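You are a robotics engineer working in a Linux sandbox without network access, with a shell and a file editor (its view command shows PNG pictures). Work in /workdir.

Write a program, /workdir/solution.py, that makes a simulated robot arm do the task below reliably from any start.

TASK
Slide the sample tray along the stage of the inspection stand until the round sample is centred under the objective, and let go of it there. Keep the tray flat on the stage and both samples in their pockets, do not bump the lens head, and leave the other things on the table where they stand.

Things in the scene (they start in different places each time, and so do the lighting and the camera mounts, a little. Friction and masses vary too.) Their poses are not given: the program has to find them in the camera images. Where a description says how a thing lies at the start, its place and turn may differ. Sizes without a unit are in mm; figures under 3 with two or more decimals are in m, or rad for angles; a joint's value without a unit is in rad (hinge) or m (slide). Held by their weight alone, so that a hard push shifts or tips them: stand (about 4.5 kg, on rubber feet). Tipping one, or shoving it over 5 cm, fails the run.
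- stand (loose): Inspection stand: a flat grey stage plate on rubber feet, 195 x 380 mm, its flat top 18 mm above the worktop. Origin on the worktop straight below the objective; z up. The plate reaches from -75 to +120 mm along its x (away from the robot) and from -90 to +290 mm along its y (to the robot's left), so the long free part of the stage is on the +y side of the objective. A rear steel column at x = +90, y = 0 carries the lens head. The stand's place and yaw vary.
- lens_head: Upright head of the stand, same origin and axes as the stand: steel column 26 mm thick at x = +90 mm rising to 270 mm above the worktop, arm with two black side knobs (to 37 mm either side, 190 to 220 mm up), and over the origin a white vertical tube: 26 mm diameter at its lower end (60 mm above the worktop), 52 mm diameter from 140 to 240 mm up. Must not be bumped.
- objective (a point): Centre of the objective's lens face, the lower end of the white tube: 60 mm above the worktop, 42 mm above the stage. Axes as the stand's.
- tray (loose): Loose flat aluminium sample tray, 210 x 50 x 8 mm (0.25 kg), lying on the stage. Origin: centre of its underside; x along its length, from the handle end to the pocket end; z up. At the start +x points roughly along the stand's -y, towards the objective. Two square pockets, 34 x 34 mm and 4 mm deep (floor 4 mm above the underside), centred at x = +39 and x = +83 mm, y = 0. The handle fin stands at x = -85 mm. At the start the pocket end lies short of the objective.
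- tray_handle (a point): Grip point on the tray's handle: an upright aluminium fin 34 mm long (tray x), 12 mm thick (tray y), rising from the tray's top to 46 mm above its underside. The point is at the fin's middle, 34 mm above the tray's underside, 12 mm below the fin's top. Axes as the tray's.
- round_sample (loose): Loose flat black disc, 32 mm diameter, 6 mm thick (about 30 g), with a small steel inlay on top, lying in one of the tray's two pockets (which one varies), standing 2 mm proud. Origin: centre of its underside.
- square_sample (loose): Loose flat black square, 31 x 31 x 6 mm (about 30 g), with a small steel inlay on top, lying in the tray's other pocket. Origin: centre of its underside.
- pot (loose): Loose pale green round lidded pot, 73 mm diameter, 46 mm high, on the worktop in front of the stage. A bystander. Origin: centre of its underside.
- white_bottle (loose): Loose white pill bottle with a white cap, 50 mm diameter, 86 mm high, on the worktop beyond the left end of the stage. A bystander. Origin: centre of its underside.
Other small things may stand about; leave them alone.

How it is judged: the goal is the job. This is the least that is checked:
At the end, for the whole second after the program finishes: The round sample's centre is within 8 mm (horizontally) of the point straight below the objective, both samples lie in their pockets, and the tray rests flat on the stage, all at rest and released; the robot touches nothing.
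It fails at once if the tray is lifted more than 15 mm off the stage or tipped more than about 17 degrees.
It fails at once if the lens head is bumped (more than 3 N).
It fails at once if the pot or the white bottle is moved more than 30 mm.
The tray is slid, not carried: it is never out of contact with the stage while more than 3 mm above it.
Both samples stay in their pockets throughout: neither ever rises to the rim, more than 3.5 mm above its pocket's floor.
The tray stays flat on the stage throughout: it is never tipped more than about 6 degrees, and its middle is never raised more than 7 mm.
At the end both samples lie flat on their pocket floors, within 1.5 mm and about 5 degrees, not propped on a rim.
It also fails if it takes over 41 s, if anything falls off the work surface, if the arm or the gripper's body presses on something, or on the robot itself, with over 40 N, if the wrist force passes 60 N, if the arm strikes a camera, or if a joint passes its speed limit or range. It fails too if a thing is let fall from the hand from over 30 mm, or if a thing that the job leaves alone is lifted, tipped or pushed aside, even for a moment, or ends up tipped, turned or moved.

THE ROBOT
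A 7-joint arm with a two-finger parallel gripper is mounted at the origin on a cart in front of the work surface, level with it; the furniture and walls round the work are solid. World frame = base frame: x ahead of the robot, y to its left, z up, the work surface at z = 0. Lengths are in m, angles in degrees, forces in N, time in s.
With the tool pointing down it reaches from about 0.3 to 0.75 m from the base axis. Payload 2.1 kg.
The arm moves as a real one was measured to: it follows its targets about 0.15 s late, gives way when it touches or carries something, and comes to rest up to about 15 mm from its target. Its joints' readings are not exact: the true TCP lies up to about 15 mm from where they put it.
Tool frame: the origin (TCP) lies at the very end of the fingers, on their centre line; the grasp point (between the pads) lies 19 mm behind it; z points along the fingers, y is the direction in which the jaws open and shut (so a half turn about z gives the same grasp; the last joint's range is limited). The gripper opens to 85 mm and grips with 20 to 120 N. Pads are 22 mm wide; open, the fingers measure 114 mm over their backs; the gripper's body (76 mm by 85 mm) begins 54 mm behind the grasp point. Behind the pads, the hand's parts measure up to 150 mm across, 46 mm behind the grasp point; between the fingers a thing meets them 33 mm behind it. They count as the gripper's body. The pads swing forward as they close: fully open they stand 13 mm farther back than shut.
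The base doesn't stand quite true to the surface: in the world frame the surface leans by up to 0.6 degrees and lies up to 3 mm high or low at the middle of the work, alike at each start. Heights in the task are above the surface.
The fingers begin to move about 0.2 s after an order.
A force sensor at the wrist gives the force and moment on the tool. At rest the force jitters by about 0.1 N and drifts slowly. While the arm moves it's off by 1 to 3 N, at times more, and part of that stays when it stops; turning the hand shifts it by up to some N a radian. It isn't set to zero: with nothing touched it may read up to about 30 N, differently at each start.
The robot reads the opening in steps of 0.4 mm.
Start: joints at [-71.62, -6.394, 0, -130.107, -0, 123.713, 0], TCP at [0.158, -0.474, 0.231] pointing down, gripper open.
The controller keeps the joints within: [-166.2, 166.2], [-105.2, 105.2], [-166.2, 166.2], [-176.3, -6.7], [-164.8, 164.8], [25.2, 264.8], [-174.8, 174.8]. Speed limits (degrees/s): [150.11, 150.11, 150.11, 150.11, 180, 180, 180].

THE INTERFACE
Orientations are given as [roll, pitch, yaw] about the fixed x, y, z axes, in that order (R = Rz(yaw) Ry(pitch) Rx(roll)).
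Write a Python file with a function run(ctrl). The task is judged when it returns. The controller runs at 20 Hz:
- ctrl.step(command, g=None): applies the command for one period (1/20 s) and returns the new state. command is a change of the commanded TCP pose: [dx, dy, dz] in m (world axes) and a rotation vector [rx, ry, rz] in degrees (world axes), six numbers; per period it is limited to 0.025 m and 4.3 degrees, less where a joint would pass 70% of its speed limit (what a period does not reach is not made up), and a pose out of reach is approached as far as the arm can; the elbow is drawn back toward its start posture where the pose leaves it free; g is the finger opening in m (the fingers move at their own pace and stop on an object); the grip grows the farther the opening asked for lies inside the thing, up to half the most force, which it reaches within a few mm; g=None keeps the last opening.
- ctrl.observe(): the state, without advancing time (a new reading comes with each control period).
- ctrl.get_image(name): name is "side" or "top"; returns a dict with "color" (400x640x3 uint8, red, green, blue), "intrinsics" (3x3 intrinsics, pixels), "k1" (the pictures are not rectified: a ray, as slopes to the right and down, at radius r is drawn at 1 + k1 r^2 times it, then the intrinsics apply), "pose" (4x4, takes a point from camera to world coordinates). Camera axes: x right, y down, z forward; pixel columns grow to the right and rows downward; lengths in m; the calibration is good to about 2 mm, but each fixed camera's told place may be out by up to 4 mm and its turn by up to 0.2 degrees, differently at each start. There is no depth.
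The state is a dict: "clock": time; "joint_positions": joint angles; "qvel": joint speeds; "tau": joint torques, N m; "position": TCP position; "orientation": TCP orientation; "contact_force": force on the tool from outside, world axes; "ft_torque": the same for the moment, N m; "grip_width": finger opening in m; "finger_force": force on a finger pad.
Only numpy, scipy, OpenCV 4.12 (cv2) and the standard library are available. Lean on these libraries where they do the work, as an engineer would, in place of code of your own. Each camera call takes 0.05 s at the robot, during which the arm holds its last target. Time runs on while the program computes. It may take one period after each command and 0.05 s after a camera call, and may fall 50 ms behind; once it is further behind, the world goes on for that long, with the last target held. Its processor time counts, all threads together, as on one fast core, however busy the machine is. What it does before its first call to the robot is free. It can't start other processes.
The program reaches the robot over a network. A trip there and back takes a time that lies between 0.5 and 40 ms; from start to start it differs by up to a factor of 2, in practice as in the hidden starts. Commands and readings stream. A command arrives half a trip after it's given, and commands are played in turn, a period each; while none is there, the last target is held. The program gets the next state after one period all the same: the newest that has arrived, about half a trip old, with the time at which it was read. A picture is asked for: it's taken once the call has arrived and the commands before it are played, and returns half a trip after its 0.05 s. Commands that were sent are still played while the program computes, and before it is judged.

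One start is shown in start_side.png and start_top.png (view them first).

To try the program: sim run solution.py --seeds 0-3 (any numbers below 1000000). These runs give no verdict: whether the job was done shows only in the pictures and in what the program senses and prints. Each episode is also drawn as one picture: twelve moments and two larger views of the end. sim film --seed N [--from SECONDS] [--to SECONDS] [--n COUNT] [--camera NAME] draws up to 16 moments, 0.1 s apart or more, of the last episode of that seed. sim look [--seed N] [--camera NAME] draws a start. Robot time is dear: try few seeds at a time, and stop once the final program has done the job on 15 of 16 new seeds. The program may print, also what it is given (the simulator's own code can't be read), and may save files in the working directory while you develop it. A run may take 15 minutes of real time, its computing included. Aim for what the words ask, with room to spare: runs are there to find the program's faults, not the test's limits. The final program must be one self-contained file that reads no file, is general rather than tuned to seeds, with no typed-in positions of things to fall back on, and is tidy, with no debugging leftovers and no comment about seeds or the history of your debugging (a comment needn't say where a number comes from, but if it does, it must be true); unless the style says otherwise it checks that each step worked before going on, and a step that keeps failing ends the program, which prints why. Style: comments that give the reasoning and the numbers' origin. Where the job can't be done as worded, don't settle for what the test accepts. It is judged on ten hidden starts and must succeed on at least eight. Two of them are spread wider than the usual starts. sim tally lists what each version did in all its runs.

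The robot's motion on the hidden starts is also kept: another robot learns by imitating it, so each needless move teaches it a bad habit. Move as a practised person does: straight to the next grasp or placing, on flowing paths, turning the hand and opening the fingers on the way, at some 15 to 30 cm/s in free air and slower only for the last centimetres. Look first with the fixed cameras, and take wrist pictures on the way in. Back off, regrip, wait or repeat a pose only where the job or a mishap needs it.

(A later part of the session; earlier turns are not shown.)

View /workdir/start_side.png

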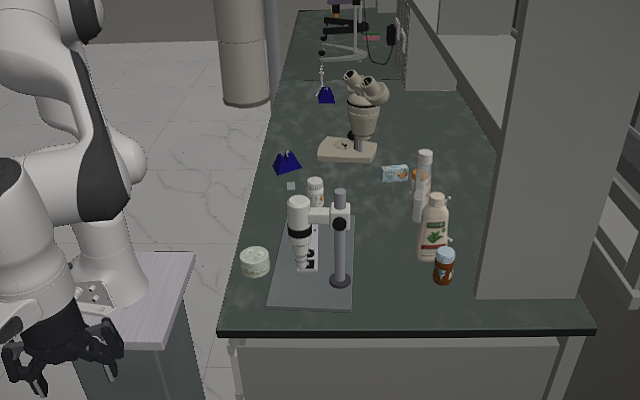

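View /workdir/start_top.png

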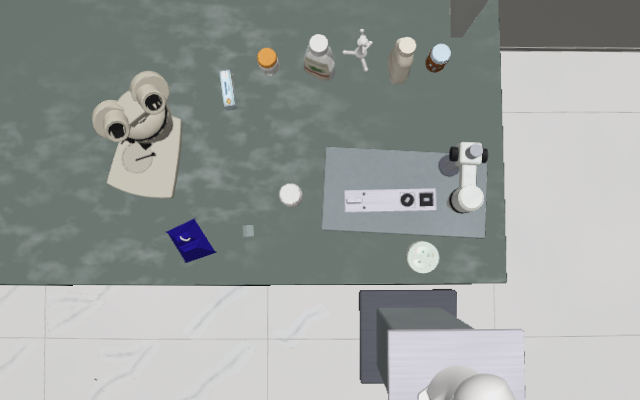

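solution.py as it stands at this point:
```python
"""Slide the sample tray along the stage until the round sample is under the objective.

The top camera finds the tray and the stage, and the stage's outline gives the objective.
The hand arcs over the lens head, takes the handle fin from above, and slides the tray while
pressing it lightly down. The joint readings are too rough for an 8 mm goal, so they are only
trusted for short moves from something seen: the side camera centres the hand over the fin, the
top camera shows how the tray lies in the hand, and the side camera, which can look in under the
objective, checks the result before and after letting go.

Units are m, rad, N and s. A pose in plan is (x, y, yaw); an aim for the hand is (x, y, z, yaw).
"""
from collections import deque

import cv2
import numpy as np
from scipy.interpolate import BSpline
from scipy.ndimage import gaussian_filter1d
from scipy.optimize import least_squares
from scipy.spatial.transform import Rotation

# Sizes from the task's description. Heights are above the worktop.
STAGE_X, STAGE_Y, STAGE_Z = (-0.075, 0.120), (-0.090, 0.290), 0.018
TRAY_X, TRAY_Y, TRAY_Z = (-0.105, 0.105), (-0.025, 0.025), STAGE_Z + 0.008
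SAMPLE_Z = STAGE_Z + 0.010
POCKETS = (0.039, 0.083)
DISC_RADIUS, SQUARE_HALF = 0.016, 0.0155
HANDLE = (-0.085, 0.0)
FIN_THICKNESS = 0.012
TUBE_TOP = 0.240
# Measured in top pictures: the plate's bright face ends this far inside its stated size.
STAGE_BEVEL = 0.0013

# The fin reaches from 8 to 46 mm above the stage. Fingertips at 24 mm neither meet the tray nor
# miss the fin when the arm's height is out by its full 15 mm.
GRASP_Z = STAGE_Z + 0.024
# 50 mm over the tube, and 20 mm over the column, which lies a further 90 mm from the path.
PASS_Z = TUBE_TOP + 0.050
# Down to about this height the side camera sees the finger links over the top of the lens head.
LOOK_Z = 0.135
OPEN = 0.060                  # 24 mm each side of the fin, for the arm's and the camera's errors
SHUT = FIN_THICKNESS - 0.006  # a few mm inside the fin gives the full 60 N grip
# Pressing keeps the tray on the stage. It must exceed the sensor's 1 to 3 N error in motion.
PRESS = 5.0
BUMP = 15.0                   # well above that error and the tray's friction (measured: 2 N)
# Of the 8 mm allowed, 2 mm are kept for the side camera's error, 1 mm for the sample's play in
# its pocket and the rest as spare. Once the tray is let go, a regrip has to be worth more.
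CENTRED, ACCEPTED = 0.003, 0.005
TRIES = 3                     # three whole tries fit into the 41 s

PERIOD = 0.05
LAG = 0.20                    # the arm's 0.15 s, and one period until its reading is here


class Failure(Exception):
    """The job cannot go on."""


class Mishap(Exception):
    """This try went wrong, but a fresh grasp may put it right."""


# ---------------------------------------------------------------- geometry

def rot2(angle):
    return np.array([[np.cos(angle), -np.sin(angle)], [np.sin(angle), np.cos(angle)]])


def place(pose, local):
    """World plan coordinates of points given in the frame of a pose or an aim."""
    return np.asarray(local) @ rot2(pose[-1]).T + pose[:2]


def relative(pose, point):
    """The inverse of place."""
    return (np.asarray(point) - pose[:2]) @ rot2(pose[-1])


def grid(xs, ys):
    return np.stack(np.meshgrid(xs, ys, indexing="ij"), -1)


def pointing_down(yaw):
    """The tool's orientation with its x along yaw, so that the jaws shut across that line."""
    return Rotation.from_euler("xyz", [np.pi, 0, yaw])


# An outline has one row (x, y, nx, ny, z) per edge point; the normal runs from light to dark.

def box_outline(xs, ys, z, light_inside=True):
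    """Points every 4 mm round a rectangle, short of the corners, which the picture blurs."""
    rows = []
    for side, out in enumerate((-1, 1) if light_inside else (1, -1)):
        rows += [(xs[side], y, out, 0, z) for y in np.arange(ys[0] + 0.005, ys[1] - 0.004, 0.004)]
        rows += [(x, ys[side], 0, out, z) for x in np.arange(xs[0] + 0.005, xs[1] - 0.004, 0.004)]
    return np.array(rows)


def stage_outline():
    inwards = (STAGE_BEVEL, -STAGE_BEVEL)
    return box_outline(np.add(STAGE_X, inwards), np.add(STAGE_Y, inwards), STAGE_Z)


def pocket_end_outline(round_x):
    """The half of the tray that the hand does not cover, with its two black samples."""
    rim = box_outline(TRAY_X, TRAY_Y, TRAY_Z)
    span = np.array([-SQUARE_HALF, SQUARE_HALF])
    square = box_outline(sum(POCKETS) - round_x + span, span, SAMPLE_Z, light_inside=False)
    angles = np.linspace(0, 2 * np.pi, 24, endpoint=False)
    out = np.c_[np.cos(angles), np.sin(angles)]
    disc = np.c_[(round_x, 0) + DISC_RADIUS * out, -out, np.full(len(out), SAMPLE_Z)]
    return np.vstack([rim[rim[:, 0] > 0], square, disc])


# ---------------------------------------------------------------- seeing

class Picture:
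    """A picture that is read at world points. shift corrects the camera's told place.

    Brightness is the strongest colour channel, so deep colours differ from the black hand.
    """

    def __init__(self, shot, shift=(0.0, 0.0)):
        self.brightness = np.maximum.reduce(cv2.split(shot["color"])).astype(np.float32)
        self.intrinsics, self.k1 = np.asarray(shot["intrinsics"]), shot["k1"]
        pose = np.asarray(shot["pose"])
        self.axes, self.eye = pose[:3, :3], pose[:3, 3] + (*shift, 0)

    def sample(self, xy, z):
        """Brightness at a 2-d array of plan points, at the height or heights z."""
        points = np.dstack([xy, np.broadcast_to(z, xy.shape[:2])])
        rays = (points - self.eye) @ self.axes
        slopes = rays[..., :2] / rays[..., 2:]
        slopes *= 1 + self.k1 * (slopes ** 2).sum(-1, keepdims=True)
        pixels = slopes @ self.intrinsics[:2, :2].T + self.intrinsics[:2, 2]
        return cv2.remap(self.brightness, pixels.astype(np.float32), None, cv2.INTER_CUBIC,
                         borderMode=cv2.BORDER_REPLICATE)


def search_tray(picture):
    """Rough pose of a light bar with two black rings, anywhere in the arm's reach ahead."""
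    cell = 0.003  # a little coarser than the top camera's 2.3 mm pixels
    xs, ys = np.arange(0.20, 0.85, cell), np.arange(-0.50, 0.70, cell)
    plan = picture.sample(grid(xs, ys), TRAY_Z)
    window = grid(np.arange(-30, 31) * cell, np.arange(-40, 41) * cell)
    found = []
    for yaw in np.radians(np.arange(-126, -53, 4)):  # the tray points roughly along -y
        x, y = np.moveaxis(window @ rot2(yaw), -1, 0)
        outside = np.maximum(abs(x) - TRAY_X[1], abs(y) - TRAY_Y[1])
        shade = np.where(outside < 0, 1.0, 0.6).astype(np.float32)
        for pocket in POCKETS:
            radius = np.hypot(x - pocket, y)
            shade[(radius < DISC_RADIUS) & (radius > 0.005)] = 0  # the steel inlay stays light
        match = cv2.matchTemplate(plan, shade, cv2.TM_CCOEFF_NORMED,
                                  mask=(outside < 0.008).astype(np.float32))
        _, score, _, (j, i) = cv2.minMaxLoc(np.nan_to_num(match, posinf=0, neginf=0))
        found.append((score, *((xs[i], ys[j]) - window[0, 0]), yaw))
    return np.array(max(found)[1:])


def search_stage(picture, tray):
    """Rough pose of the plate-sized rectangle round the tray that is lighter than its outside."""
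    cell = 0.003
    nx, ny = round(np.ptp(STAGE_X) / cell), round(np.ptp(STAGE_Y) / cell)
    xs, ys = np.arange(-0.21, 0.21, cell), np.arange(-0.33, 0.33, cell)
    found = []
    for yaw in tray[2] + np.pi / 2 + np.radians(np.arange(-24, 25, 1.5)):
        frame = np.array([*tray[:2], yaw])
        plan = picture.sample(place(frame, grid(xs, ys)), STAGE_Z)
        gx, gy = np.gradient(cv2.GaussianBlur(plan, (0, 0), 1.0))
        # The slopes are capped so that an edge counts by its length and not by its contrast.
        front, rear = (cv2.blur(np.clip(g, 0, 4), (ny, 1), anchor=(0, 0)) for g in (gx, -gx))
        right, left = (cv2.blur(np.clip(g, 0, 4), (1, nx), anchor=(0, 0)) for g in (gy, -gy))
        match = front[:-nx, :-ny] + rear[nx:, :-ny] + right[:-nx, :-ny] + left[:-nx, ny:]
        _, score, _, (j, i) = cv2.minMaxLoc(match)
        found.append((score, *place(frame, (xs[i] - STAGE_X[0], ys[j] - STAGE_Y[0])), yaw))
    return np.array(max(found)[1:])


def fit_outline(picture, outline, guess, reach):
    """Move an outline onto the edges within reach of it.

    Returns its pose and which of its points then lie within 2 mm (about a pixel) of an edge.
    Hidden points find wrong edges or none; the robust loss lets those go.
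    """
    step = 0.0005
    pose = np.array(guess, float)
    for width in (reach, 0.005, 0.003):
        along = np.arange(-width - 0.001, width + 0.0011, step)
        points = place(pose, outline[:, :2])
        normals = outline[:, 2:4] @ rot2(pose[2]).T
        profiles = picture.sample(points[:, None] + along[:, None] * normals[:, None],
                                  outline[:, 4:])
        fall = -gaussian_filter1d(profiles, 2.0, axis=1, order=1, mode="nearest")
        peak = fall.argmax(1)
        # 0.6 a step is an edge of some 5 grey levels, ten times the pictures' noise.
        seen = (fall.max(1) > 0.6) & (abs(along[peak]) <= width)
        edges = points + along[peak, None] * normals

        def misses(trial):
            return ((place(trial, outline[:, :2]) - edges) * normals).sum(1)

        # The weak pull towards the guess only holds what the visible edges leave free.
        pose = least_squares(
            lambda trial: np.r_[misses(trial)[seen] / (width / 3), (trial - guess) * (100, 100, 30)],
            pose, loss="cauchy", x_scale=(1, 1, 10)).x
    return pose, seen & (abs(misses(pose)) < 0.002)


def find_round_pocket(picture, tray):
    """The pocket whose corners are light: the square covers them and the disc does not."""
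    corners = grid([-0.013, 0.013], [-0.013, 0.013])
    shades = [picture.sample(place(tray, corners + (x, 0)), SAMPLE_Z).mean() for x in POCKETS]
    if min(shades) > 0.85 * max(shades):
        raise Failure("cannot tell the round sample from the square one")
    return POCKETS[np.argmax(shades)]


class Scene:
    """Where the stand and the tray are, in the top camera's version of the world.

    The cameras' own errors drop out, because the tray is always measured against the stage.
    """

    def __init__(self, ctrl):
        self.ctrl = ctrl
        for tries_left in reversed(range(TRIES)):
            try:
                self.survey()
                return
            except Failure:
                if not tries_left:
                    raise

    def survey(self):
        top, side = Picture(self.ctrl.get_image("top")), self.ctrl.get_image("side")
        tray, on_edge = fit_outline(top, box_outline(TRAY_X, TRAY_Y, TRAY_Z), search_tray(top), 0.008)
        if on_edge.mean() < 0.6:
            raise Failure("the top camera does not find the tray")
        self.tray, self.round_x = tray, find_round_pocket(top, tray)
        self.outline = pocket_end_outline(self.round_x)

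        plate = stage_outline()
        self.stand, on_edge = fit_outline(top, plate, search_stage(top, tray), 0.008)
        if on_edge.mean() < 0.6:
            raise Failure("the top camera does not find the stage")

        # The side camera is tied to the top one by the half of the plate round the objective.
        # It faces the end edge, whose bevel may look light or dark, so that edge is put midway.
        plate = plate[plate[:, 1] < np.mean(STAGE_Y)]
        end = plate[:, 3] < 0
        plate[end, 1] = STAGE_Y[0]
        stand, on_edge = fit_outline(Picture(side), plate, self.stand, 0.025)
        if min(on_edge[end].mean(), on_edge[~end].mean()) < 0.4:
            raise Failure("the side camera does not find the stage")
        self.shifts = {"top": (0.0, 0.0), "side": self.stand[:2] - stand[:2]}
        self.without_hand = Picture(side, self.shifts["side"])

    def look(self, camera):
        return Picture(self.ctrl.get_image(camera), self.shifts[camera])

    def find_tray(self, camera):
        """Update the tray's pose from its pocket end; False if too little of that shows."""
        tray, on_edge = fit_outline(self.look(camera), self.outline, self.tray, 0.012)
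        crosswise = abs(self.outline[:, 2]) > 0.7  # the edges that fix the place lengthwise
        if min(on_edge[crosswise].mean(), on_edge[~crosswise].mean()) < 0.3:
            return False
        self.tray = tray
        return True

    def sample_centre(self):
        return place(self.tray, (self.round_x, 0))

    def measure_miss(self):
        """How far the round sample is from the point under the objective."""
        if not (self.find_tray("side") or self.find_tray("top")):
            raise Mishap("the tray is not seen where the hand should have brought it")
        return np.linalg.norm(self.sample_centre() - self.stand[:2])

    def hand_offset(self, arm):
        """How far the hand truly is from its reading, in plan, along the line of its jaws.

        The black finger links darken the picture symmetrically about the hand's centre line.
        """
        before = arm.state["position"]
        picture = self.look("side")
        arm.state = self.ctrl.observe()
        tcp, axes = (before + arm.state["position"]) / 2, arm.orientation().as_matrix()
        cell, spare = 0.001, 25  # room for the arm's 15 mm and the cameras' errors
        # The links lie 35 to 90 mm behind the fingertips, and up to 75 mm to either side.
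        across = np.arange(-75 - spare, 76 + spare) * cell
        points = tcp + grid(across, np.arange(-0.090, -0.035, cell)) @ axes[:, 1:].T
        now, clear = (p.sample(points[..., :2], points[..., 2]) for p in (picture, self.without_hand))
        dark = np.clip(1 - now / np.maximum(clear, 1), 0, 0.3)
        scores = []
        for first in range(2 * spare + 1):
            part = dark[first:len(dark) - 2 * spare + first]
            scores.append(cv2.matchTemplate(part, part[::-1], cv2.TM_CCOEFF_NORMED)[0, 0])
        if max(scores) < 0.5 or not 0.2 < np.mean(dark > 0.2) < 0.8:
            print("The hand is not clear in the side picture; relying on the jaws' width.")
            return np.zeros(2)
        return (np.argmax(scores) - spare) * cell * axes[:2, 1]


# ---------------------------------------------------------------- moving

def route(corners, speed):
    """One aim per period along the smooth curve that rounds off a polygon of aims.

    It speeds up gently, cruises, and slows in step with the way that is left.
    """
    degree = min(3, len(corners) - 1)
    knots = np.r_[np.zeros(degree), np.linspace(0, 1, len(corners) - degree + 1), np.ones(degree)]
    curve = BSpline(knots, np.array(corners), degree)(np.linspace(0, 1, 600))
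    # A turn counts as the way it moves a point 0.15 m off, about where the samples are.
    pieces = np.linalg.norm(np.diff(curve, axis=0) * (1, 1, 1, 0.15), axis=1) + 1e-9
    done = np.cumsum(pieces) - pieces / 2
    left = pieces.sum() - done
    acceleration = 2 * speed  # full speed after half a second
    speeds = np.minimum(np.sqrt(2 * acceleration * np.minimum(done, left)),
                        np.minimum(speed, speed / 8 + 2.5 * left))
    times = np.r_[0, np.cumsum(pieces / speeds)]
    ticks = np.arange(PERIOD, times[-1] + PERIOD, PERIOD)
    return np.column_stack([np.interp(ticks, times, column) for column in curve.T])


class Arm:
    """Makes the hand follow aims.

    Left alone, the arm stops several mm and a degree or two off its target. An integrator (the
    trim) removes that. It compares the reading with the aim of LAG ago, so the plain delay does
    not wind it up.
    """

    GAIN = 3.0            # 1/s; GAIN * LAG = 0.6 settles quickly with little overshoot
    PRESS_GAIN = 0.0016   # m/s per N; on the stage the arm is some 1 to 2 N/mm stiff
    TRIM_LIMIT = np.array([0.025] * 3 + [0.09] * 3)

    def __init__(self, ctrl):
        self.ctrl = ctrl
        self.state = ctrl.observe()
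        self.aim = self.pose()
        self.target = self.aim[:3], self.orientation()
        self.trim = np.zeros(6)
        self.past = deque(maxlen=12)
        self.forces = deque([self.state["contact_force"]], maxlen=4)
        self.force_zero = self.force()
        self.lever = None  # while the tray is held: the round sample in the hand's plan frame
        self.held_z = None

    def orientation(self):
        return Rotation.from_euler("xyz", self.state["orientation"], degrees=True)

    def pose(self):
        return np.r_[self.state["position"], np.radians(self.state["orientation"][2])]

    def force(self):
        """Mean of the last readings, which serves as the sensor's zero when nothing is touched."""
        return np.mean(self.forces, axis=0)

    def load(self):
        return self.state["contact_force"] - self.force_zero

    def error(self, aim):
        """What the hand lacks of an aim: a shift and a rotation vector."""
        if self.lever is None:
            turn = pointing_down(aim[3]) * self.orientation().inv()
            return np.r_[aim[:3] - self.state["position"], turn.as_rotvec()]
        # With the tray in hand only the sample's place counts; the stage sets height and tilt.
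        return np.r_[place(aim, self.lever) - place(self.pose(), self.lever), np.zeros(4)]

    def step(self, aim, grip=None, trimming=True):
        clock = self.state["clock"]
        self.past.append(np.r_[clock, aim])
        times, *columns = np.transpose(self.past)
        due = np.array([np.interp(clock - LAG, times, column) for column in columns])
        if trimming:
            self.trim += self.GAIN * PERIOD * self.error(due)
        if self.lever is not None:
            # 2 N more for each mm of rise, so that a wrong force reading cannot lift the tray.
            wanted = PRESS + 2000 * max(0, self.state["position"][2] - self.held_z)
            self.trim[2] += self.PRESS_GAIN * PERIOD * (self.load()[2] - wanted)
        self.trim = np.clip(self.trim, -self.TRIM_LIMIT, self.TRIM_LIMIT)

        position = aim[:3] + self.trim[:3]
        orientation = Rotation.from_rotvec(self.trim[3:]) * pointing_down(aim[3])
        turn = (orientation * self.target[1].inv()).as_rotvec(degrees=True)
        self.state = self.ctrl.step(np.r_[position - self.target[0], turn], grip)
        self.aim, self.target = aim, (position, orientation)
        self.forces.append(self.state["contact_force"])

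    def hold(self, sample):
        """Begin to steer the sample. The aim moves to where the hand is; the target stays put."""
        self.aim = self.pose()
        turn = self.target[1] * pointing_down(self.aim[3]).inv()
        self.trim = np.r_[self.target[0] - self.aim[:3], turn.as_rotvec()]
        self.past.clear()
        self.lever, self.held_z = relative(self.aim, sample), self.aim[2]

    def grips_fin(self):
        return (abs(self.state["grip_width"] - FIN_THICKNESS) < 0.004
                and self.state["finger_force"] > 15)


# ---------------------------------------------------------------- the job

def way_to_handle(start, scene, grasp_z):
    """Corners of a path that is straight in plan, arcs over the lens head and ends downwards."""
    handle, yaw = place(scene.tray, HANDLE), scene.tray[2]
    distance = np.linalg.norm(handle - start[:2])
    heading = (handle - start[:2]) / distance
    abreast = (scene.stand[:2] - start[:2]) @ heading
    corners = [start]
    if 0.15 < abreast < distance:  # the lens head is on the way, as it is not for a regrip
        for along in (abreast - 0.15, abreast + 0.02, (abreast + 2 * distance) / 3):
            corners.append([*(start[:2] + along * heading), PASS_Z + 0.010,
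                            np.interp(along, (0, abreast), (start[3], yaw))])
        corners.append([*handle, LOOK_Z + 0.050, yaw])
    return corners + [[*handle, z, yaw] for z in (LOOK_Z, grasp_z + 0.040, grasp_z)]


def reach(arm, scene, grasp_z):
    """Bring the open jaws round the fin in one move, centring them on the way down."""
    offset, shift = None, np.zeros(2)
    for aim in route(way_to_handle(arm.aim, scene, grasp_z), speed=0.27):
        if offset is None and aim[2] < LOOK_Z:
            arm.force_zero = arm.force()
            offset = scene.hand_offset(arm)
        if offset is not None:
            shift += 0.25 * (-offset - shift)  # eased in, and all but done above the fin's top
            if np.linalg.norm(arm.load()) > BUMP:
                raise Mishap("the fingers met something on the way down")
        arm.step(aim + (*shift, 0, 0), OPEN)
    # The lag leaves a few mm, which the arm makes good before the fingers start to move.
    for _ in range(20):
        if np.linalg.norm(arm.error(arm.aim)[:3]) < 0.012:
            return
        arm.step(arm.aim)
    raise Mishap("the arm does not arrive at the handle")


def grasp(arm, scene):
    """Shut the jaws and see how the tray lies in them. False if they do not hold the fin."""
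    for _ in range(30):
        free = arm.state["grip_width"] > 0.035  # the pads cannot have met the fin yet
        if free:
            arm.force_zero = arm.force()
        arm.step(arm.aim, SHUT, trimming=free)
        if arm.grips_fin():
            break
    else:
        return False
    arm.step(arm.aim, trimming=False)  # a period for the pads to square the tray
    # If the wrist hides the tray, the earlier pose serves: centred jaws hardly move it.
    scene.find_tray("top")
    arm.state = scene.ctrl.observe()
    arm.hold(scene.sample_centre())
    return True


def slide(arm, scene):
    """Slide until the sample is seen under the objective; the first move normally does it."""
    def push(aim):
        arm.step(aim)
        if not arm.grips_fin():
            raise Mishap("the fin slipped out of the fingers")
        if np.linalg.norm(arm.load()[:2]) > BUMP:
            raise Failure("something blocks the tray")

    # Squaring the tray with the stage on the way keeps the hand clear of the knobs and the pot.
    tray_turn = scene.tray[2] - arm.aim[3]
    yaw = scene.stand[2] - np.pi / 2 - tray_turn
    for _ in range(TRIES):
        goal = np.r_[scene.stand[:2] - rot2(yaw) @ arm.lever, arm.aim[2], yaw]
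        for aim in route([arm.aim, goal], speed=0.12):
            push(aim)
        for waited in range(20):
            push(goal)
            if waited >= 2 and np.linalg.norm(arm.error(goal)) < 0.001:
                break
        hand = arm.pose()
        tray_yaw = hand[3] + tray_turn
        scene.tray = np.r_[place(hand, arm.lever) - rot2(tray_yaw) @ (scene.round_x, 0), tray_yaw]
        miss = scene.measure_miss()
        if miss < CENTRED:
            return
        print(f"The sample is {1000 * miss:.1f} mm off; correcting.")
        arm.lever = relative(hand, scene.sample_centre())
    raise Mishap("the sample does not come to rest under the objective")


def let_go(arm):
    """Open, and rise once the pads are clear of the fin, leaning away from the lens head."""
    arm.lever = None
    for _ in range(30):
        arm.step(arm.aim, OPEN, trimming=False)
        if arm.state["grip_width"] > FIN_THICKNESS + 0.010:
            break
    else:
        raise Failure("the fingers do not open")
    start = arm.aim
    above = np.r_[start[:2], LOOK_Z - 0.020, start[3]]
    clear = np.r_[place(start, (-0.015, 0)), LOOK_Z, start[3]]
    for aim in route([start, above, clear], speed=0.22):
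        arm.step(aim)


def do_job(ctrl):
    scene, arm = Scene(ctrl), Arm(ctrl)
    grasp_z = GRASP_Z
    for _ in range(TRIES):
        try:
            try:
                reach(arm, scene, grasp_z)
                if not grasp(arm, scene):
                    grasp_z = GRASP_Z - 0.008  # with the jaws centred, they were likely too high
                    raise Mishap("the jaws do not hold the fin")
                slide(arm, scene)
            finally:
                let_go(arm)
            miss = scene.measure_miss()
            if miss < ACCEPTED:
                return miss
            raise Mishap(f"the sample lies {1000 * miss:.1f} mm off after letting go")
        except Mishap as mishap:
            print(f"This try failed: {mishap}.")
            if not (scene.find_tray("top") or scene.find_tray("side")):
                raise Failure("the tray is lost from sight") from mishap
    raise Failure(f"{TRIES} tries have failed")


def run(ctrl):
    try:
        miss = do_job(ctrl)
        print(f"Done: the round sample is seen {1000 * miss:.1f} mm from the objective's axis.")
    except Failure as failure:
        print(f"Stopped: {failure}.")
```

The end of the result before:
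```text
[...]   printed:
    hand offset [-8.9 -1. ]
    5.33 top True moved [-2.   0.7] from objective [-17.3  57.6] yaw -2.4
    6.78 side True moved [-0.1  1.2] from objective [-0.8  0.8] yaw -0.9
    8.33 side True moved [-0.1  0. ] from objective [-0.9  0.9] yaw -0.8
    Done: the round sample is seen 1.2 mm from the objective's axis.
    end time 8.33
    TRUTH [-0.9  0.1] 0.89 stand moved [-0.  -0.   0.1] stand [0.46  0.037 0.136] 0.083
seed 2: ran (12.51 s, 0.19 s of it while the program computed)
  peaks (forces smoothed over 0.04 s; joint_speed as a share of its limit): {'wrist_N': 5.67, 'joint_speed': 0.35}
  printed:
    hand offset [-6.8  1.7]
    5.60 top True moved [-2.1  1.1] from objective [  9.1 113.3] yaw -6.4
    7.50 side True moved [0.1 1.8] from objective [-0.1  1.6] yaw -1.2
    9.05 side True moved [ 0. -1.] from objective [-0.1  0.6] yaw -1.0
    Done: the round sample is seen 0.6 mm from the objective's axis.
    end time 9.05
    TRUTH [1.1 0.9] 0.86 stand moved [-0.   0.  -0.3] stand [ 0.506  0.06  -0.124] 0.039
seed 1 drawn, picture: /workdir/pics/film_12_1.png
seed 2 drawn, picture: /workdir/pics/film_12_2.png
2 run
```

```bash
cd /workdir; cat > a4.py <<'E'
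import pickle,sys,numpy as np
np.set_printoptions(precision=1,suppress=True,linewidth=220)
L,P=pickle.load(open(sys.argv[1],'rb'));a=int(sys.argv[2]);k=int(sys.argv[3])
for i in range(max(a,1),len(L),k):
    l,m=L[i],L[i-1]
    print(i,'%.2f'%l['clock'],'aim',l['aim'][:3]*1e3,'pos',l['position']*1e3,'v %.0f'%(1e3*np.linalg.norm(l['position']-m['position'])/max(l['clock']-m['clock'],1e-3)),'rpy',np.array([l['orientation'][0]%360-180,l['orientation'][1],l['orientation'][2]-np.degrees(l['aim'][3])]),'trim',l['trim'][:3]*1e3,'F',l['load'],'w %.0f'%(l['grip_width']*1e3),'H'*l['held'])
E
python3 a4.py data/r505*.pkl 1 2
```

View /workdir/pics/film_12_2.png

```text
1 0.39 aim [ 161.3 -467.3  231.4] pos [ 157.6 -474.4  230.3] v 0 rpy [-0.   0.1  0.4] trim [0.5 1.1 0.2] F [ 0.  -0.1 -0. ] w 86 
3 0.49 aim [ 166.2 -457.6  233. ] pos [ 158.3 -473.7  229.8] v 19 rpy [-0.   0.2  1.1] trim [1.1 2.1 0.4] F [-0.6 -0.9 -0.2] w 86 
5 0.59 aim [ 173.5 -443.1  235.3] pos [ 162.3 -469.1  228.7] v 79 rpy [-0.1  0.3  2. ] trim [1.5 3.2 0.8] F [-0.7 -1.   0.2] w 73 
7 0.69 aim [ 183.5 -423.4  238.4] pos [ 170.9 -458.7  228.9] v 153 rpy [-0.2  0.4  2.8] trim [1.6 5.1 2. ] F [-0.  -0.5 -0.9] w 60 
9 0.79 aim [ 195.3 -400.1  242.1] pos [ 183.1 -442.   231.8] v 228 rpy [-0.3  0.3  3.3] trim [0.9 7.5 3.6] F [-0.6 -2.1  0.7] w 60 
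11 0.89 aim [ 207.3 -376.5  245.8] pos [ 196.5 -418.3  237.2] v 291 rpy [-0.3  0.3  3.4] trim [-0.8  9.8  4.9] F [ 1.6 -2.5  0.9] w 60 
13 0.99 aim [ 219.3 -352.8  249.5] pos [ 208.8 -390.9  244.2] v 311 rpy [-0.3  0.2  3.2] trim [-3.  11.5  5.6] F [0.7 0.5 1.4] w 60 
15 1.09 aim [ 231.2 -329.1  253.2] pos [ 218.8 -363.1  250.9] v 298 rpy [-0.3  0.   2.9] trim [-5.1 11.9  5.3] F [ 0.8 -0.9  0.6] w 60 
17 1.19 aim [ 243.2 -305.5  256.8] pos [ 227.5 -336.7  256. ] v 277 rpy [-0.3 -0.2  2.5] trim [-6.6 11.2  4.2] F [-1.8 -1.4  1.1] w 60 
19 1.29 aim [ 255.2 -281.8  260.4] pos [ 236.5 -312.1  259.2] v 261 rpy [-0.1 -0.4  2.2] trim [-7.   9.9  2.8] F [ 0.6 -2.3  0.4] w 60 
21 1.39 aim [ 267.2 -258.1  263.9] pos [ 246.9 -288.9  261.4] v 255 rpy [-0.  -0.6  2. ] trim [-6.6  8.3  1.6] F [ 0.2 -1.4 -1.9] w 60 
23 1.49 aim [ 279.2 -234.4  267.3] pos [ 258.7 -266.3  263.4] v 256 rpy [ 0.1 -0.6  1.9] trim [-5.9  7.   0.9] F [ 1.1 -1.  -1.3] w 60 
25 1.59 aim [ 291.2 -210.7  270.8] pos [ 271.5 -243.9  265.8] v 260 rpy [ 0.2 -0.6  1.8] trim [-5.2  6.   0.6] F [ 0.1  1.8 -0.2] w 60 
27 1.69 aim [ 303.2 -187.   274.1] pos [ 284.5 -221.1  268.8] v 265 rpy [ 0.2 -0.5  1.8] trim [-4.8  5.3  0.6] F [ 0.2 -1.2 -1.3] w 60 
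29 1.79 aim [ 315.2 -163.3  277.4] pos [ 297.2 -198.   272. ] v 266 rpy [ 0.3 -0.4  1.8] trim [-4.6  4.9  0.7] F [-0.4 -0.7 -0.8] w 60 
31 1.89 aim [ 327.2 -139.6  280.5] pos [ 309.  -174.3  274.3] v 265 rpy [ 0.3 -0.4  1.9] trim [-4.6  4.6  0.9] F [-0.2 -0.6  1.8] w 60 
33 1.99 aim [ 339.3 -115.9  283.6] pos [ 320.  -150.6  276.4] v 263 rpy [ 0.4 -0.5  1.9] trim [-4.5  4.4  1.4] F [-1.9  0.5 -1.4] w 60 
35 2.09 aim [351.3 -92.1 286.6] pos [ 331.2 -126.9  279.6] v 265 rpy [ 0.6 -0.6  1.9] trim [-4.1  4.1  2.2] F [ 0.5 -0.2 -0.7] w 60 
37 2.19 aim [363.3 -68.4 289.4] pos [ 343.  -103.3  284. ] v 268 rpy [ 0.8 -0.7  1.9] trim [-3.4  3.9  2.9] F [-0.2  1.1 -0.3] w 60 
39 2.29 aim [375.4 -44.6 292. ] pos [354.4 -79.9 289. ] v 265 rpy [ 1.  -0.8  1.8] trim [-2.7  3.7  3.1] F [ 1.1 -0.2 -1.2] w 60 
41 2.39 aim [387.4 -20.8 294.4] pos [365.8 -56.5 293.5] v 265 rpy [ 1.3 -0.9  1.8] trim [-1.8  3.6  2.6] F [-1.9  0.   0.2] w 60 
43 2.49 aim [399.5   3.1 296.5] pos [377.8 -33.  296.6] v 265 rpy [ 1.4 -0.9  1.7] trim [-0.7  3.6  1.7] F [-1.1 -0.6 -0.1] w 60 
45 2.59 aim [411.6  27.  298.2] pos [389.9  -9.4 298.2] v 266 rpy [ 1.2 -0.6  1.6] trim [0.4 3.8 0.8] F [-0.2  0.1  0.4] w 60 
47 2.69 aim [423.7  50.9 299.4] pos [402.1  14.6 299.1] v 272 rpy [ 0.8 -0.2  1.5] trim [1.4 4.  0. ] F [-1.2 -1.1 -1. ] w 60 
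49 2.79 aim [435.9  74.9 300. ] pos [414.3  39.8 299.6] v 283 rpy [0.3 0.4 1.3] trim [ 2.5  4.  -0.4] F [-0.3 -0.8 -3.2] w 60 
51 2.89 aim [448.   98.9 300. ] pos [426.2  66.1 300. ] v 289 rpy [-0.3  1.2  1. ] trim [ 3.5  3.6 -0.5] F [-2.   0.5 -0.9] w 60 
53 2.99 aim [460.2 122.9 299.8] pos [437.1  90.7 300.5] v 263 rpy [-1.   1.5  0.7] trim [ 4.6  2.5 -0.6] F [ 0.5 -1.5  0.1] w 60 
55 3.09 aim [472.4 147.  299. ] pos [448.1 113.6 300.9] v 253 rpy [-1.4  1.3  0.4] trim [ 6.2  1.4 -0.8] F [-0.   0.  -0.1] w 60 
57 3.19 aim [484.5 170.9 296.7] pos [460.4 135.9 300.9] v 256 rpy [-1.3  0.8  0.1] trim [ 8.   0.7 -1.1] F [-0.7 -1.2  0.1] w 60 
59 3.29 aim [496.5 194.5 291.3] pos [473.3 158.2 299.8] v 259 rpy [-0.9  0.4 -0. ] trim [ 9.7  0.6 -1.5] F [ 0.4 -1.8 -0.8] w 60 
61 3.39 aim [507.8 216.8 281.2] pos [486.2 180.6 296.6] v 260 rpy [-0.5 -0.  -0.2] trim [11.2  0.9 -2. ] F [-0.5 -0.8  1.5] w 60 
63 3.49 aim [517.7 236.4 265.7] pos [498.9 202.4 289.7] v 262 rpy [-0.1 -0.2 -0.2] trim [12.4  1.7 -2.7] F [-1.3  0.1  1.2] w 60 
65 3.59 aim [526.2 253.2 246.4] pos [510.7 223.2 277. ] v 276 rpy [-0.1 -0.2 -0.2] trim [13.4  2.8 -3.6] F [ 0.1 -0.5  1.6] w 60 
67 3.69 aim [533.4 267.5 224.6] pos [521.3 242.2 258.2] v 292 rpy [-0.4 -0.1 -0.1] trim [13.9  3.9 -4.4] F [-0.6 -1.3  1.8] w 60 
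69 3.79 aim [539.4 279.4 201.1] pos [530.7 258.4 234.8] v 303 rpy [-0.9  0.1 -0.1] trim [14.1  4.7 -4.8] F [-0.9  0.2  0.9] w 60 
71 3.89 aim [544.  288.3 176.1] pos [538.4 272.4 208.8] v 304 rpy [-1.3  0.2 -0.1] trim [13.7  5.3 -4.2] F [0.  0.6 1. ] w 60 
73 3.99 aim [546.1 292.4 149.6] pos [544.1 284.2 182.3] v 293 rpy [-1.6  0.2 -0.1] trim [13.2  5.6 -2.8] F [ 1.3  1.4 -0.1] w 60 
75 4.15 aim [547.9 292.4 123.4] pos [548.2 295.3 141.2] v 264 rpy [-1.6 -0.  -0.1] trim [12.6  5.4 -0.7] F [-3.2 -0.2 -1.3] w 60 
77 4.25 aim [550.2 291.8 102.4] pos [549.9 297.1 123.6] v 155 rpy [-1.5 -0.1 -0.1] trim [11.9  4.4  0.8] F [-1.6 -0.  -0.4] w 60 
79 4.35 aim [551.4 291.5  86.1] pos [554.  294.9 110.3] v 143 rpy [-1.1 -0.2 -0.2] trim [10.9  3.1  2.6] F [-2.1 -0.6 -0.3] w 60 
81 4.45 aim [552.1 291.3  73.3] pos [556.3 292.3  95.3] v 156 rpy [-0.6 -0.3 -0.2] trim [9.3 2.4 2.8] F [-1.4  0.  -0.1] w 60 
83 4.55 aim [552.5 291.2  63.4] pos [556.  291.2  80.3] v 146 rpy [-0.4 -0.3 -0.2] trim [7.8 2.4 2.4] F [-1.8 -0.7 -0.7] w 60 
85 4.65 aim [552.8 291.2  55.7] pos [554.7 291.5  67.9] v 117 rpy [-0.1 -0.2 -0.1] trim [6.7 2.4 2.2] F [-1.8 -1.7  0.2] w 60 
87 4.75 aim [552.9 291.2  49.7] pos [553.9 291.9  59. ] v 81 rpy [ 0.1 -0.1 -0. ] trim [6.1 2.3 2.2] F [-1.3 -0.9 -0.4] w 60 
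89 4.85 aim [553.  291.1  45. ] pos [553.9 291.6  52.9] v 55 rpy [ 0.4 -0.2  0.1] trim [5.7 2.1 2.3] F [-1.7 -0.3 -0.8] w 60 
91 4.95 aim [553.  291.1  42. ] pos [554.3 290.6  48.7] v 41 rpy [ 0.7 -0.3  0.1] trim [5.4 2.  2.1] F [-2.  -1.  -0.6] w 60 
93 5.05 aim [553.  291.1  42. ] pos [554.9 289.5  45.3] v 34 rpy [ 0.9 -0.5  0.2] trim [5.  2.3 1.6] F [-0.5  0.   0.1] w 60 
95 5.15 aim [553.  291.1  42. ] pos [555.3 289.   43.3] v 16 rpy [ 1.  -0.6  0. ] trim [4.3 2.8 0.9] F [-0.1 -0.3  0.4] w 60 
97 5.25 aim [553.  291.1  42. ] pos [554.9 289.5  42.5] v 11 rpy [ 0.9 -0.5 -0.4] trim [3.7 3.4 0.6] F [0.2 0.3 0.7] w 47 
99 5.35 aim [553.  291.1  42. ] pos [554.2 290.3  41.7] v 14 rpy [ 0.7 -0.4 -0.9] trim [3.1 3.8 0.5] F [-0.1  0.2  0.2] w 32 
101 5.45 aim [553.  291.1  42. ] pos [553.4 291.1  41. ] v 12 rpy [ 0.5 -0.2 -1.2] trim [3.1 3.8 0.5] F [-0.3  0.   0.3] w 17 
103 5.55 aim [553.  291.1  42. ] pos [554.  291.6  41.5] v 7 rpy [ 0.4 -0.1 -1.2] trim [3.1 3.8 0.5] F [ 0.1  0.6 -0.3] w 11 
105 5.70 aim [553.6 290.1  41.2] pos [553.9 291.5  41.2] v 0 rpy [ 0.4 -0.1 -0.1] trim [2.3 3.3 1. ] F [-0.4 -0.1  3.6] w 11 H
107 5.80 aim [552.8 286.3  41.2] pos [553.9 291.5  41.2] v 1 rpy [ 0.4 -0.1 -0.3] trim [2.3 3.2 0.8] F [-0.8  0.9  3.9] w 11 H
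109 5.90 aim [551.5 280.2  41.2] pos [554.2 290.9  41.3] v 10 rpy [ 0.3 -0.  -0.6] trim [2.2 2.9 0.6] F [-0.9  1.6  4.3] w 11 H
111 6.00 aim [549.8 271.8  41.2] pos [555.  287.7  41.2] v 42 rpy [ 0.2 -0.  -0.9] trim [1.9 2.  0.5] F [-0.7  2.3  4.7] w 11 H
113 6.10 aim [547.6 261.1  41.2] pos [555.7 280.6  41.1] v 81 rpy [ 0.3 -0.1 -1.2] trim [1.  0.7 0.5] F [-0.4  2.8  5. ] w 11 H
115 6.20 aim [545.2 249.4  41.2] pos [555.1 270.1  40.9] v 112 rpy [ 0.4 -0.2 -1.3] trim [-0.4 -0.6  0.6] F [1.  2.9 4.8] w 11 H
117 6.30 aim [542.8 237.8  41.2] pos [552.8 257.5  40.7] v 133 rpy [ 0.5 -0.2 -1.3] trim [-2.2 -1.6  0.6] F [1.7 1.7 4.8] w 11 H
119 6.40 aim [540.5 226.2  41.2] pos [549.1 243.9  40.5] v 143 rpy [ 0.5 -0.3 -1.3] trim [-3.8 -2.2  0.6] F [-0.1  1.2  4.1] w 11 H
121 6.50 aim [538.2 215.2  41.2] pos [544.7 230.4  40.3] v 140 rpy [ 0.4 -0.3 -1.2] trim [-5.  -2.2  0.5] F [0.7 0.8 4.6] w 11 H
123 6.60 aim [536.4 206.5  41.2] pos [540.2 218.1  40.2] v 127 rpy [ 0.4 -0.3 -1.1] trim [-5.6 -1.6  0.4] F [-0.  -0.2  3.3] w 11 H
125 6.70 aim [535.  199.8  41.2] pos [536.2 207.9  40.1] v 102 rpy [ 0.3 -0.3 -0.9] trim [-5.6 -1.   0. ] F [1.  1.5 2.3] w 11 H
127 6.80 aim [534.  194.5  41.2] pos [533.2 200.7  40. ] v 70 rpy [ 0.3 -0.3 -0.7] trim [-5.  -0.2 -0.4] F [1.7 1.5 3. ] w 11 H
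129 6.90 aim [533.1 190.4  41.2] pos [531.4 196.   39.9] v 45 rpy [ 0.3 -0.3 -0.5] trim [-4.1  0.4 -0.6] F [0.  1.2 3.8] w 11 H
131 7.00 aim [532.5 187.3  41.2] pos [530.6 192.6  39.9] v 32 rpy [ 0.3 -0.3 -0.4] trim [-3.1  0.6 -0.8] F [0.5 1.4 3.7] w 11 H
133 7.10 aim [532.  184.8  41.2] pos [530.4 189.6  39.8] v 30 rpy [ 0.3 -0.2 -0.3] trim [-2.2  0.4 -1. ] F [-0.3  1.6  4.2] w 11 H
135 7.20 aim [531.6 182.8  41.2] pos [530.6 186.8  39.8] v 28 rpy [ 0.2 -0.2 -0.2] trim [-1.5  0.1 -1.1] F [-0.4  1.5  4.3] w 11 H
137 7.30 aim [531.4 181.8  41.2] pos [530.9 184.2  39.8] v 25 rpy [ 0.2 -0.2 -0.2] trim [-1.1 -0.1 -1.2] F [-0.3  1.5  4.6] w 11 H
139 7.40 aim [531.4 181.8  41.2] pos [531.2 182.2  39.8] v 18 rpy [ 0.2 -0.2 -0.1] trim [-0.8 -0.2 -1.4] F [-0.5  1.7  4. ] w 11 H
141 7.55 aim [531.4 181.8  41.2] pos [531.4 181.2  39.8] v 4 rpy [ 0.1 -0.1 -0. ] trim [-0.8 -0.2 -1.4] F [-0.4  1.7  4.4] w 11 
143 7.65 aim [531.4 181.8  41.2] pos [531.4 181.2  39.8] v 0 rpy [ 0.1 -0.1 -0. ] trim [-0.8 -0.2 -1.4] F [-0.4  1.6  4.3] w 11 
145 7.75 aim [531.4 181.8  41.2] pos [530.9 180.9  39.4] v 13 rpy [ 0.1 -0.1 -0. ] trim [-0.8 -0.2 -1.4] F [-0.   0.4 -0.1] w 17 
147 7.85 aim [531.4 181.8  42. ] pos [529.4 179.5  37.9] v 24 rpy [-0.1 -0.1 -0.1] trim [-0.6  0.  -1. ] F [-0.7 -0.5  0. ] w 32 
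149 7.95 aim [531.4 181.9  46.9] pos [529.2 178.9  37.3] v 3 rpy [-0.1 -0.1 -0.1] trim [0.1 0.8 0. ] F [-0.2 -0.2  0.3] w 47 
151 8.05 aim [531.4 182.   56.1] pos [529.7 179.8  38.6] v 23 rpy [-0.   0.1 -0.1] trim [0.7 1.6 1.3] F [ 0.1  0.3 -0. ] w 60 
153 8.15 aim [531.5 182.5  69.7] pos [532.1 181.9  44.3] v 82 rpy [ 0.5  0.4 -0. ] trim [1.  2.1 3. ] F [-0.  -1.  -0.3] w 60 
155 8.25 aim [531.6 183.7  86.4] pos [537.  184.6  56.3] v 147 rpy [ 1.4  0.9 -0. ] trim [0.5 1.9 5. ] F [ 0.3  0.6 -0.8] w 60 
157 8.35 aim [531.9 185.3 100. ] pos [539.4 186.   73.6] v 186 rpy [ 1.9  1.  -0. ] trim [-1.5  1.1  6.7] F [ 0.1  0.5 -0.4] w 60 
159 8.45 aim [532.2 187.2 110.5] pos [538.8 186.5  93.6] v 201 rpy [ 1.8  0.8 -0. ] trim [-3.8  0.3  7.8] F [ 1.9 -1.7 -0.1] w 60 
161 8.55 aim [532.5 189.2 118.5] pos [535.8 187.  111. ] v 165 rpy [ 1.4  0.4 -0. ] trim [-5.7 -0.3  7.3] F [1.2 0.6 0.5] w 60 
163 8.65 aim [532.8 191.3 124.6] pos [532.1 187.7 122.3] v 104 rpy [ 0.9  0.1 -0. ] trim [-6.6 -0.4  5.5] F [ 0.3 -0.5  1.1] w 60 
165 8.75 aim [533.1 193.2 129.2] pos [529.4 188.9 127.7] v 48 rpy [ 0.4 -0.1  0. ] trim [-6.2 -0.2  3.3] F [ 0.6 -0.1 -0.1] w 60 
167 8.85 aim [533.4 195.1 132.7] pos [528.6 190.5 129.5] v 22 rpy [ 0.1 -0.2  0. ] trim [-5.2  0.3  1.8] F [-0.1 -0.1  0.5] w 60 
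169 8.95 aim [533.6 196.6 134.9] pos [528.8 192.1 131.4] v 27 rpy [-0.  -0.2  0. ] trim [-3.8  0.8  1.2] F [-0.2 -0.1 -0.4] w 60
```

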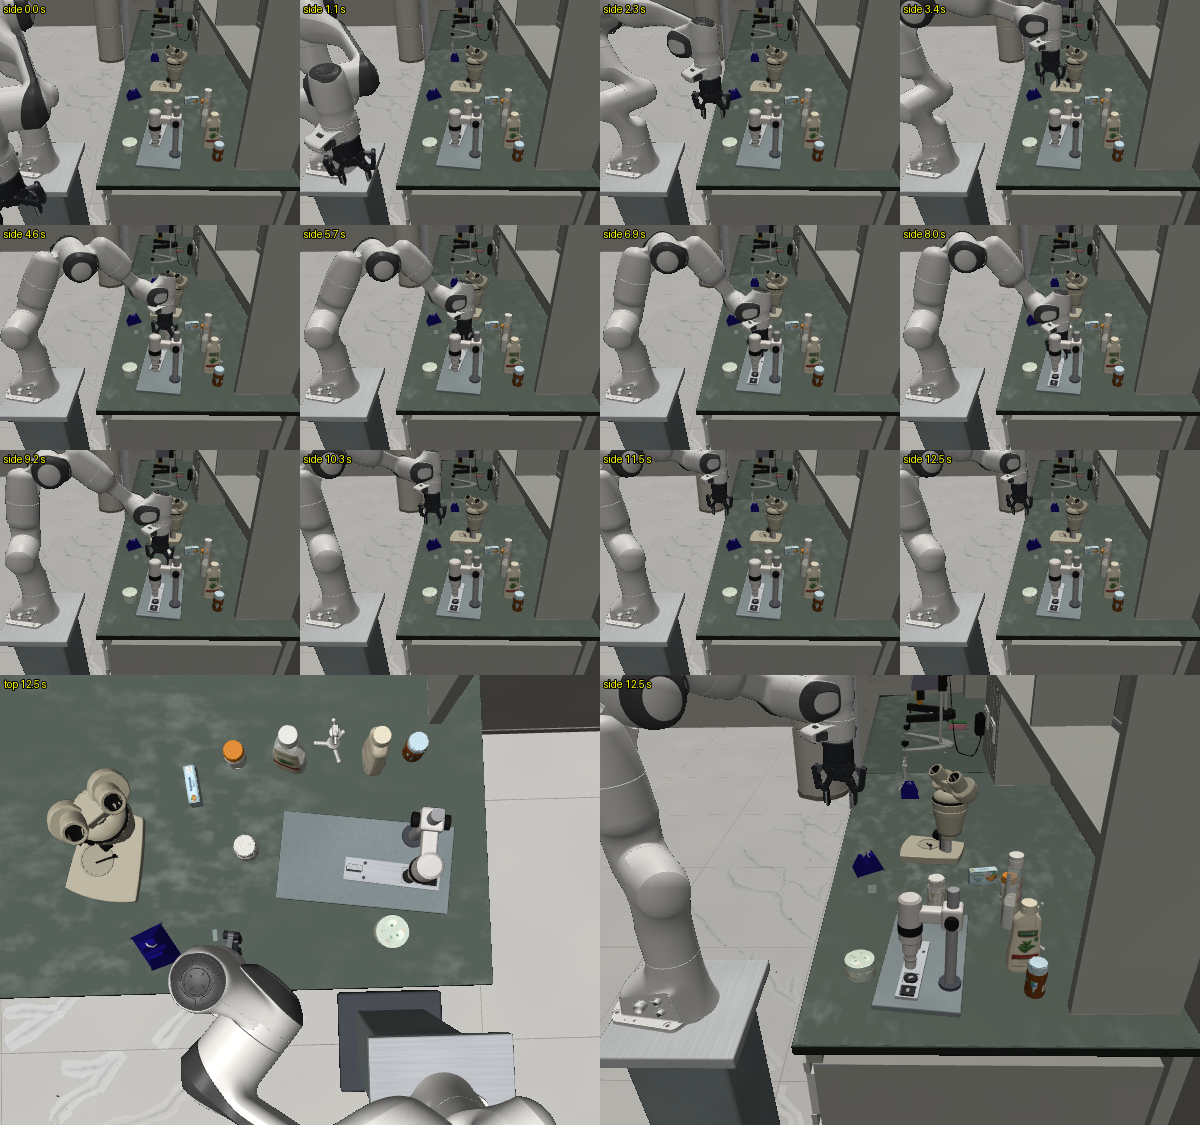

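```bash
cd /workdir; python3 - <<'E'
s=open('solution.py').read()
def rep(a,b):
    global s
    assert s.count(a)==1,a
    s=s.replace(a,b)
rep('''    def push(aim):
        arm.step(aim)
        if not arm.grips_fin():
            raise Mishap("the fin slipped out of the fingers")
        if np.linalg.norm(arm.load()[:2]) > BUMP:
            raise Failure("something blocks the tray")

    # Squaring the tray with the stage on the way keeps the hand clear of the knobs and the pot.
    tray_turn = scene.tray[2] - arm.aim[3]
''','''    tray_turn = scene.tray[2] - arm.aim[3]

    def push(aim):
        arm.step(aim)
        if not arm.grips_fin():
            raise Mishap("the fin slipped out of the fingers")
        if np.linalg.norm(arm.load()[:2]) > BUMP:
            raise Failure("something blocks the tray")
        hand = arm.pose()
        tray_yaw = hand[3] + tray_turn
        scene.tray = np.r_[place(hand, arm.lever) - rot2(tray_yaw) @ (scene.round_x, 0), tray_yaw]

    # Squaring the tray with the stage on the way keeps the hand clear of the knobs and the pot.
''')
rep('''        hand = arm.pose()
        tray_yaw = hand[3] + tray_turn
        scene.tray = np.r_[place(hand, arm.lever) - rot2(tray_yaw) @ (scene.round_x, 0), tray_yaw]
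        miss =''','''        miss =''')
rep("relative(hand, scene.sample_centre())","relative(arm.pose(), scene.sample_centre())")
rep("above = np.r_[start[:2], LOOK_Z - 0.020, start[3]]","above = np.r_[start[:2], 0.2 * start[2] + 0.8 * LOOK_Z, start[3]]")
rep('''            if not (scene.find_tray("top") or scene.find_tray("side")):
                raise Failure("the tray is lost from sight") from mishap
''','''            if not scene.find_tray("top"):  # if both views are hidden, the last pose serves
                scene.find_tray("side")
''')
open('solution.py','w').write(s)
E
cat solution.py wrap.txt > dev.py; for s in 38 28 14; do sim run dev.py --seeds $s-$s; done
```

```text
seed 38: ran (12.65 s, 0.18 s of it while the program computed)
  peaks (forces smoothed over 0.04 s; joint_speed as a share of its limit): {'wrist_N': 5.45, 'joint_speed': 0.31}
  printed:
    hand offset [-8.  -0.3]
    5.39 top True moved [-2.8  0.9] from objective [ 4.6 44.3] yaw -0.9
    7.54 side True moved [0.3 1.4] from objective [-1.   0.7] yaw -0.7
    9.10 side True moved [-0.2 -0.3] from objective [-1.2  0.4] yaw -0.6
    Done: the round sample is seen 1.3 mm from the objective's axis.
    end time 9.10
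    TRUTH [-0.6 -1.6] 0.90 stand moved [-0.   0.  -0.1] stand [ 0.56  -0.004  0.039] 0.083
seed 38 drawn, picture: /workdir/pics/film_13_38.png
1 run
seed 28: ran (14.39 s, 0.22 s of it while the program computed)
  peaks (forces smoothed over 0.04 s; joint_speed as a share of its limit): {'wrist_N': 6.29, 'joint_speed': 0.39}
  printed:
    hand offset [-7.   0.2]
    6.08 top True moved [-2.7  0.9] from objective [ 3.8 55.7] yaw 6.8
    8.43 side True moved [-0.8 -0.4] from objective [-3.2 -2.2] yaw 0.0
    The sample is 3.9 mm off; correcting.
    9.63 side True moved [ 0.1 -0.4] from objective [ 1.4 -0.6] yaw -0.0
    11.18 side True moved [-0.1 -0.3] from objective [ 1.3 -0.8] yaw -0.3
    Done: the round sample is seen 1.5 mm from the objective's axis.
    end time 11.18
    TRUTH [ 1.8 -0.4] 0.86 stand moved [0. 0. 0.] stand [ 0.49   0.223 -0.139] 0.083
seed 28 drawn, picture: /workdir/pics/film_14_28.png
1 run
seed 14: ran (12.63 s, 0.22 s of it while the program computed)
  peaks (forces smoothed over 0.04 s; joint_speed as a share of its limit): {'wrist_N': 5.43, 'joint_speed': 0.37}
  printed:
    hand offset [-8.9 -1.5]
    5.67 top True moved [-2.6  0.3] from objective [-2.2 63.4] yaw 2.1
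    8.03 side True moved [-0.3 -0.1] from objective [-1.5 -0.9] yaw -0.2
    9.58 side True moved [0. 0.] from objective [-1.5 -0.8] yaw -0.2
    Done: the round sample is seen 1.7 mm from the objective's axis.
    end time 9.58
    TRUTH [-1.6 -0.5] 0.87 stand moved [ 0.  -0.  -0.1] stand [0.457 0.124 0.11 ] 0.083
seed 14 drawn, picture: /workdir/pics/film_15_14.png
1 run
```

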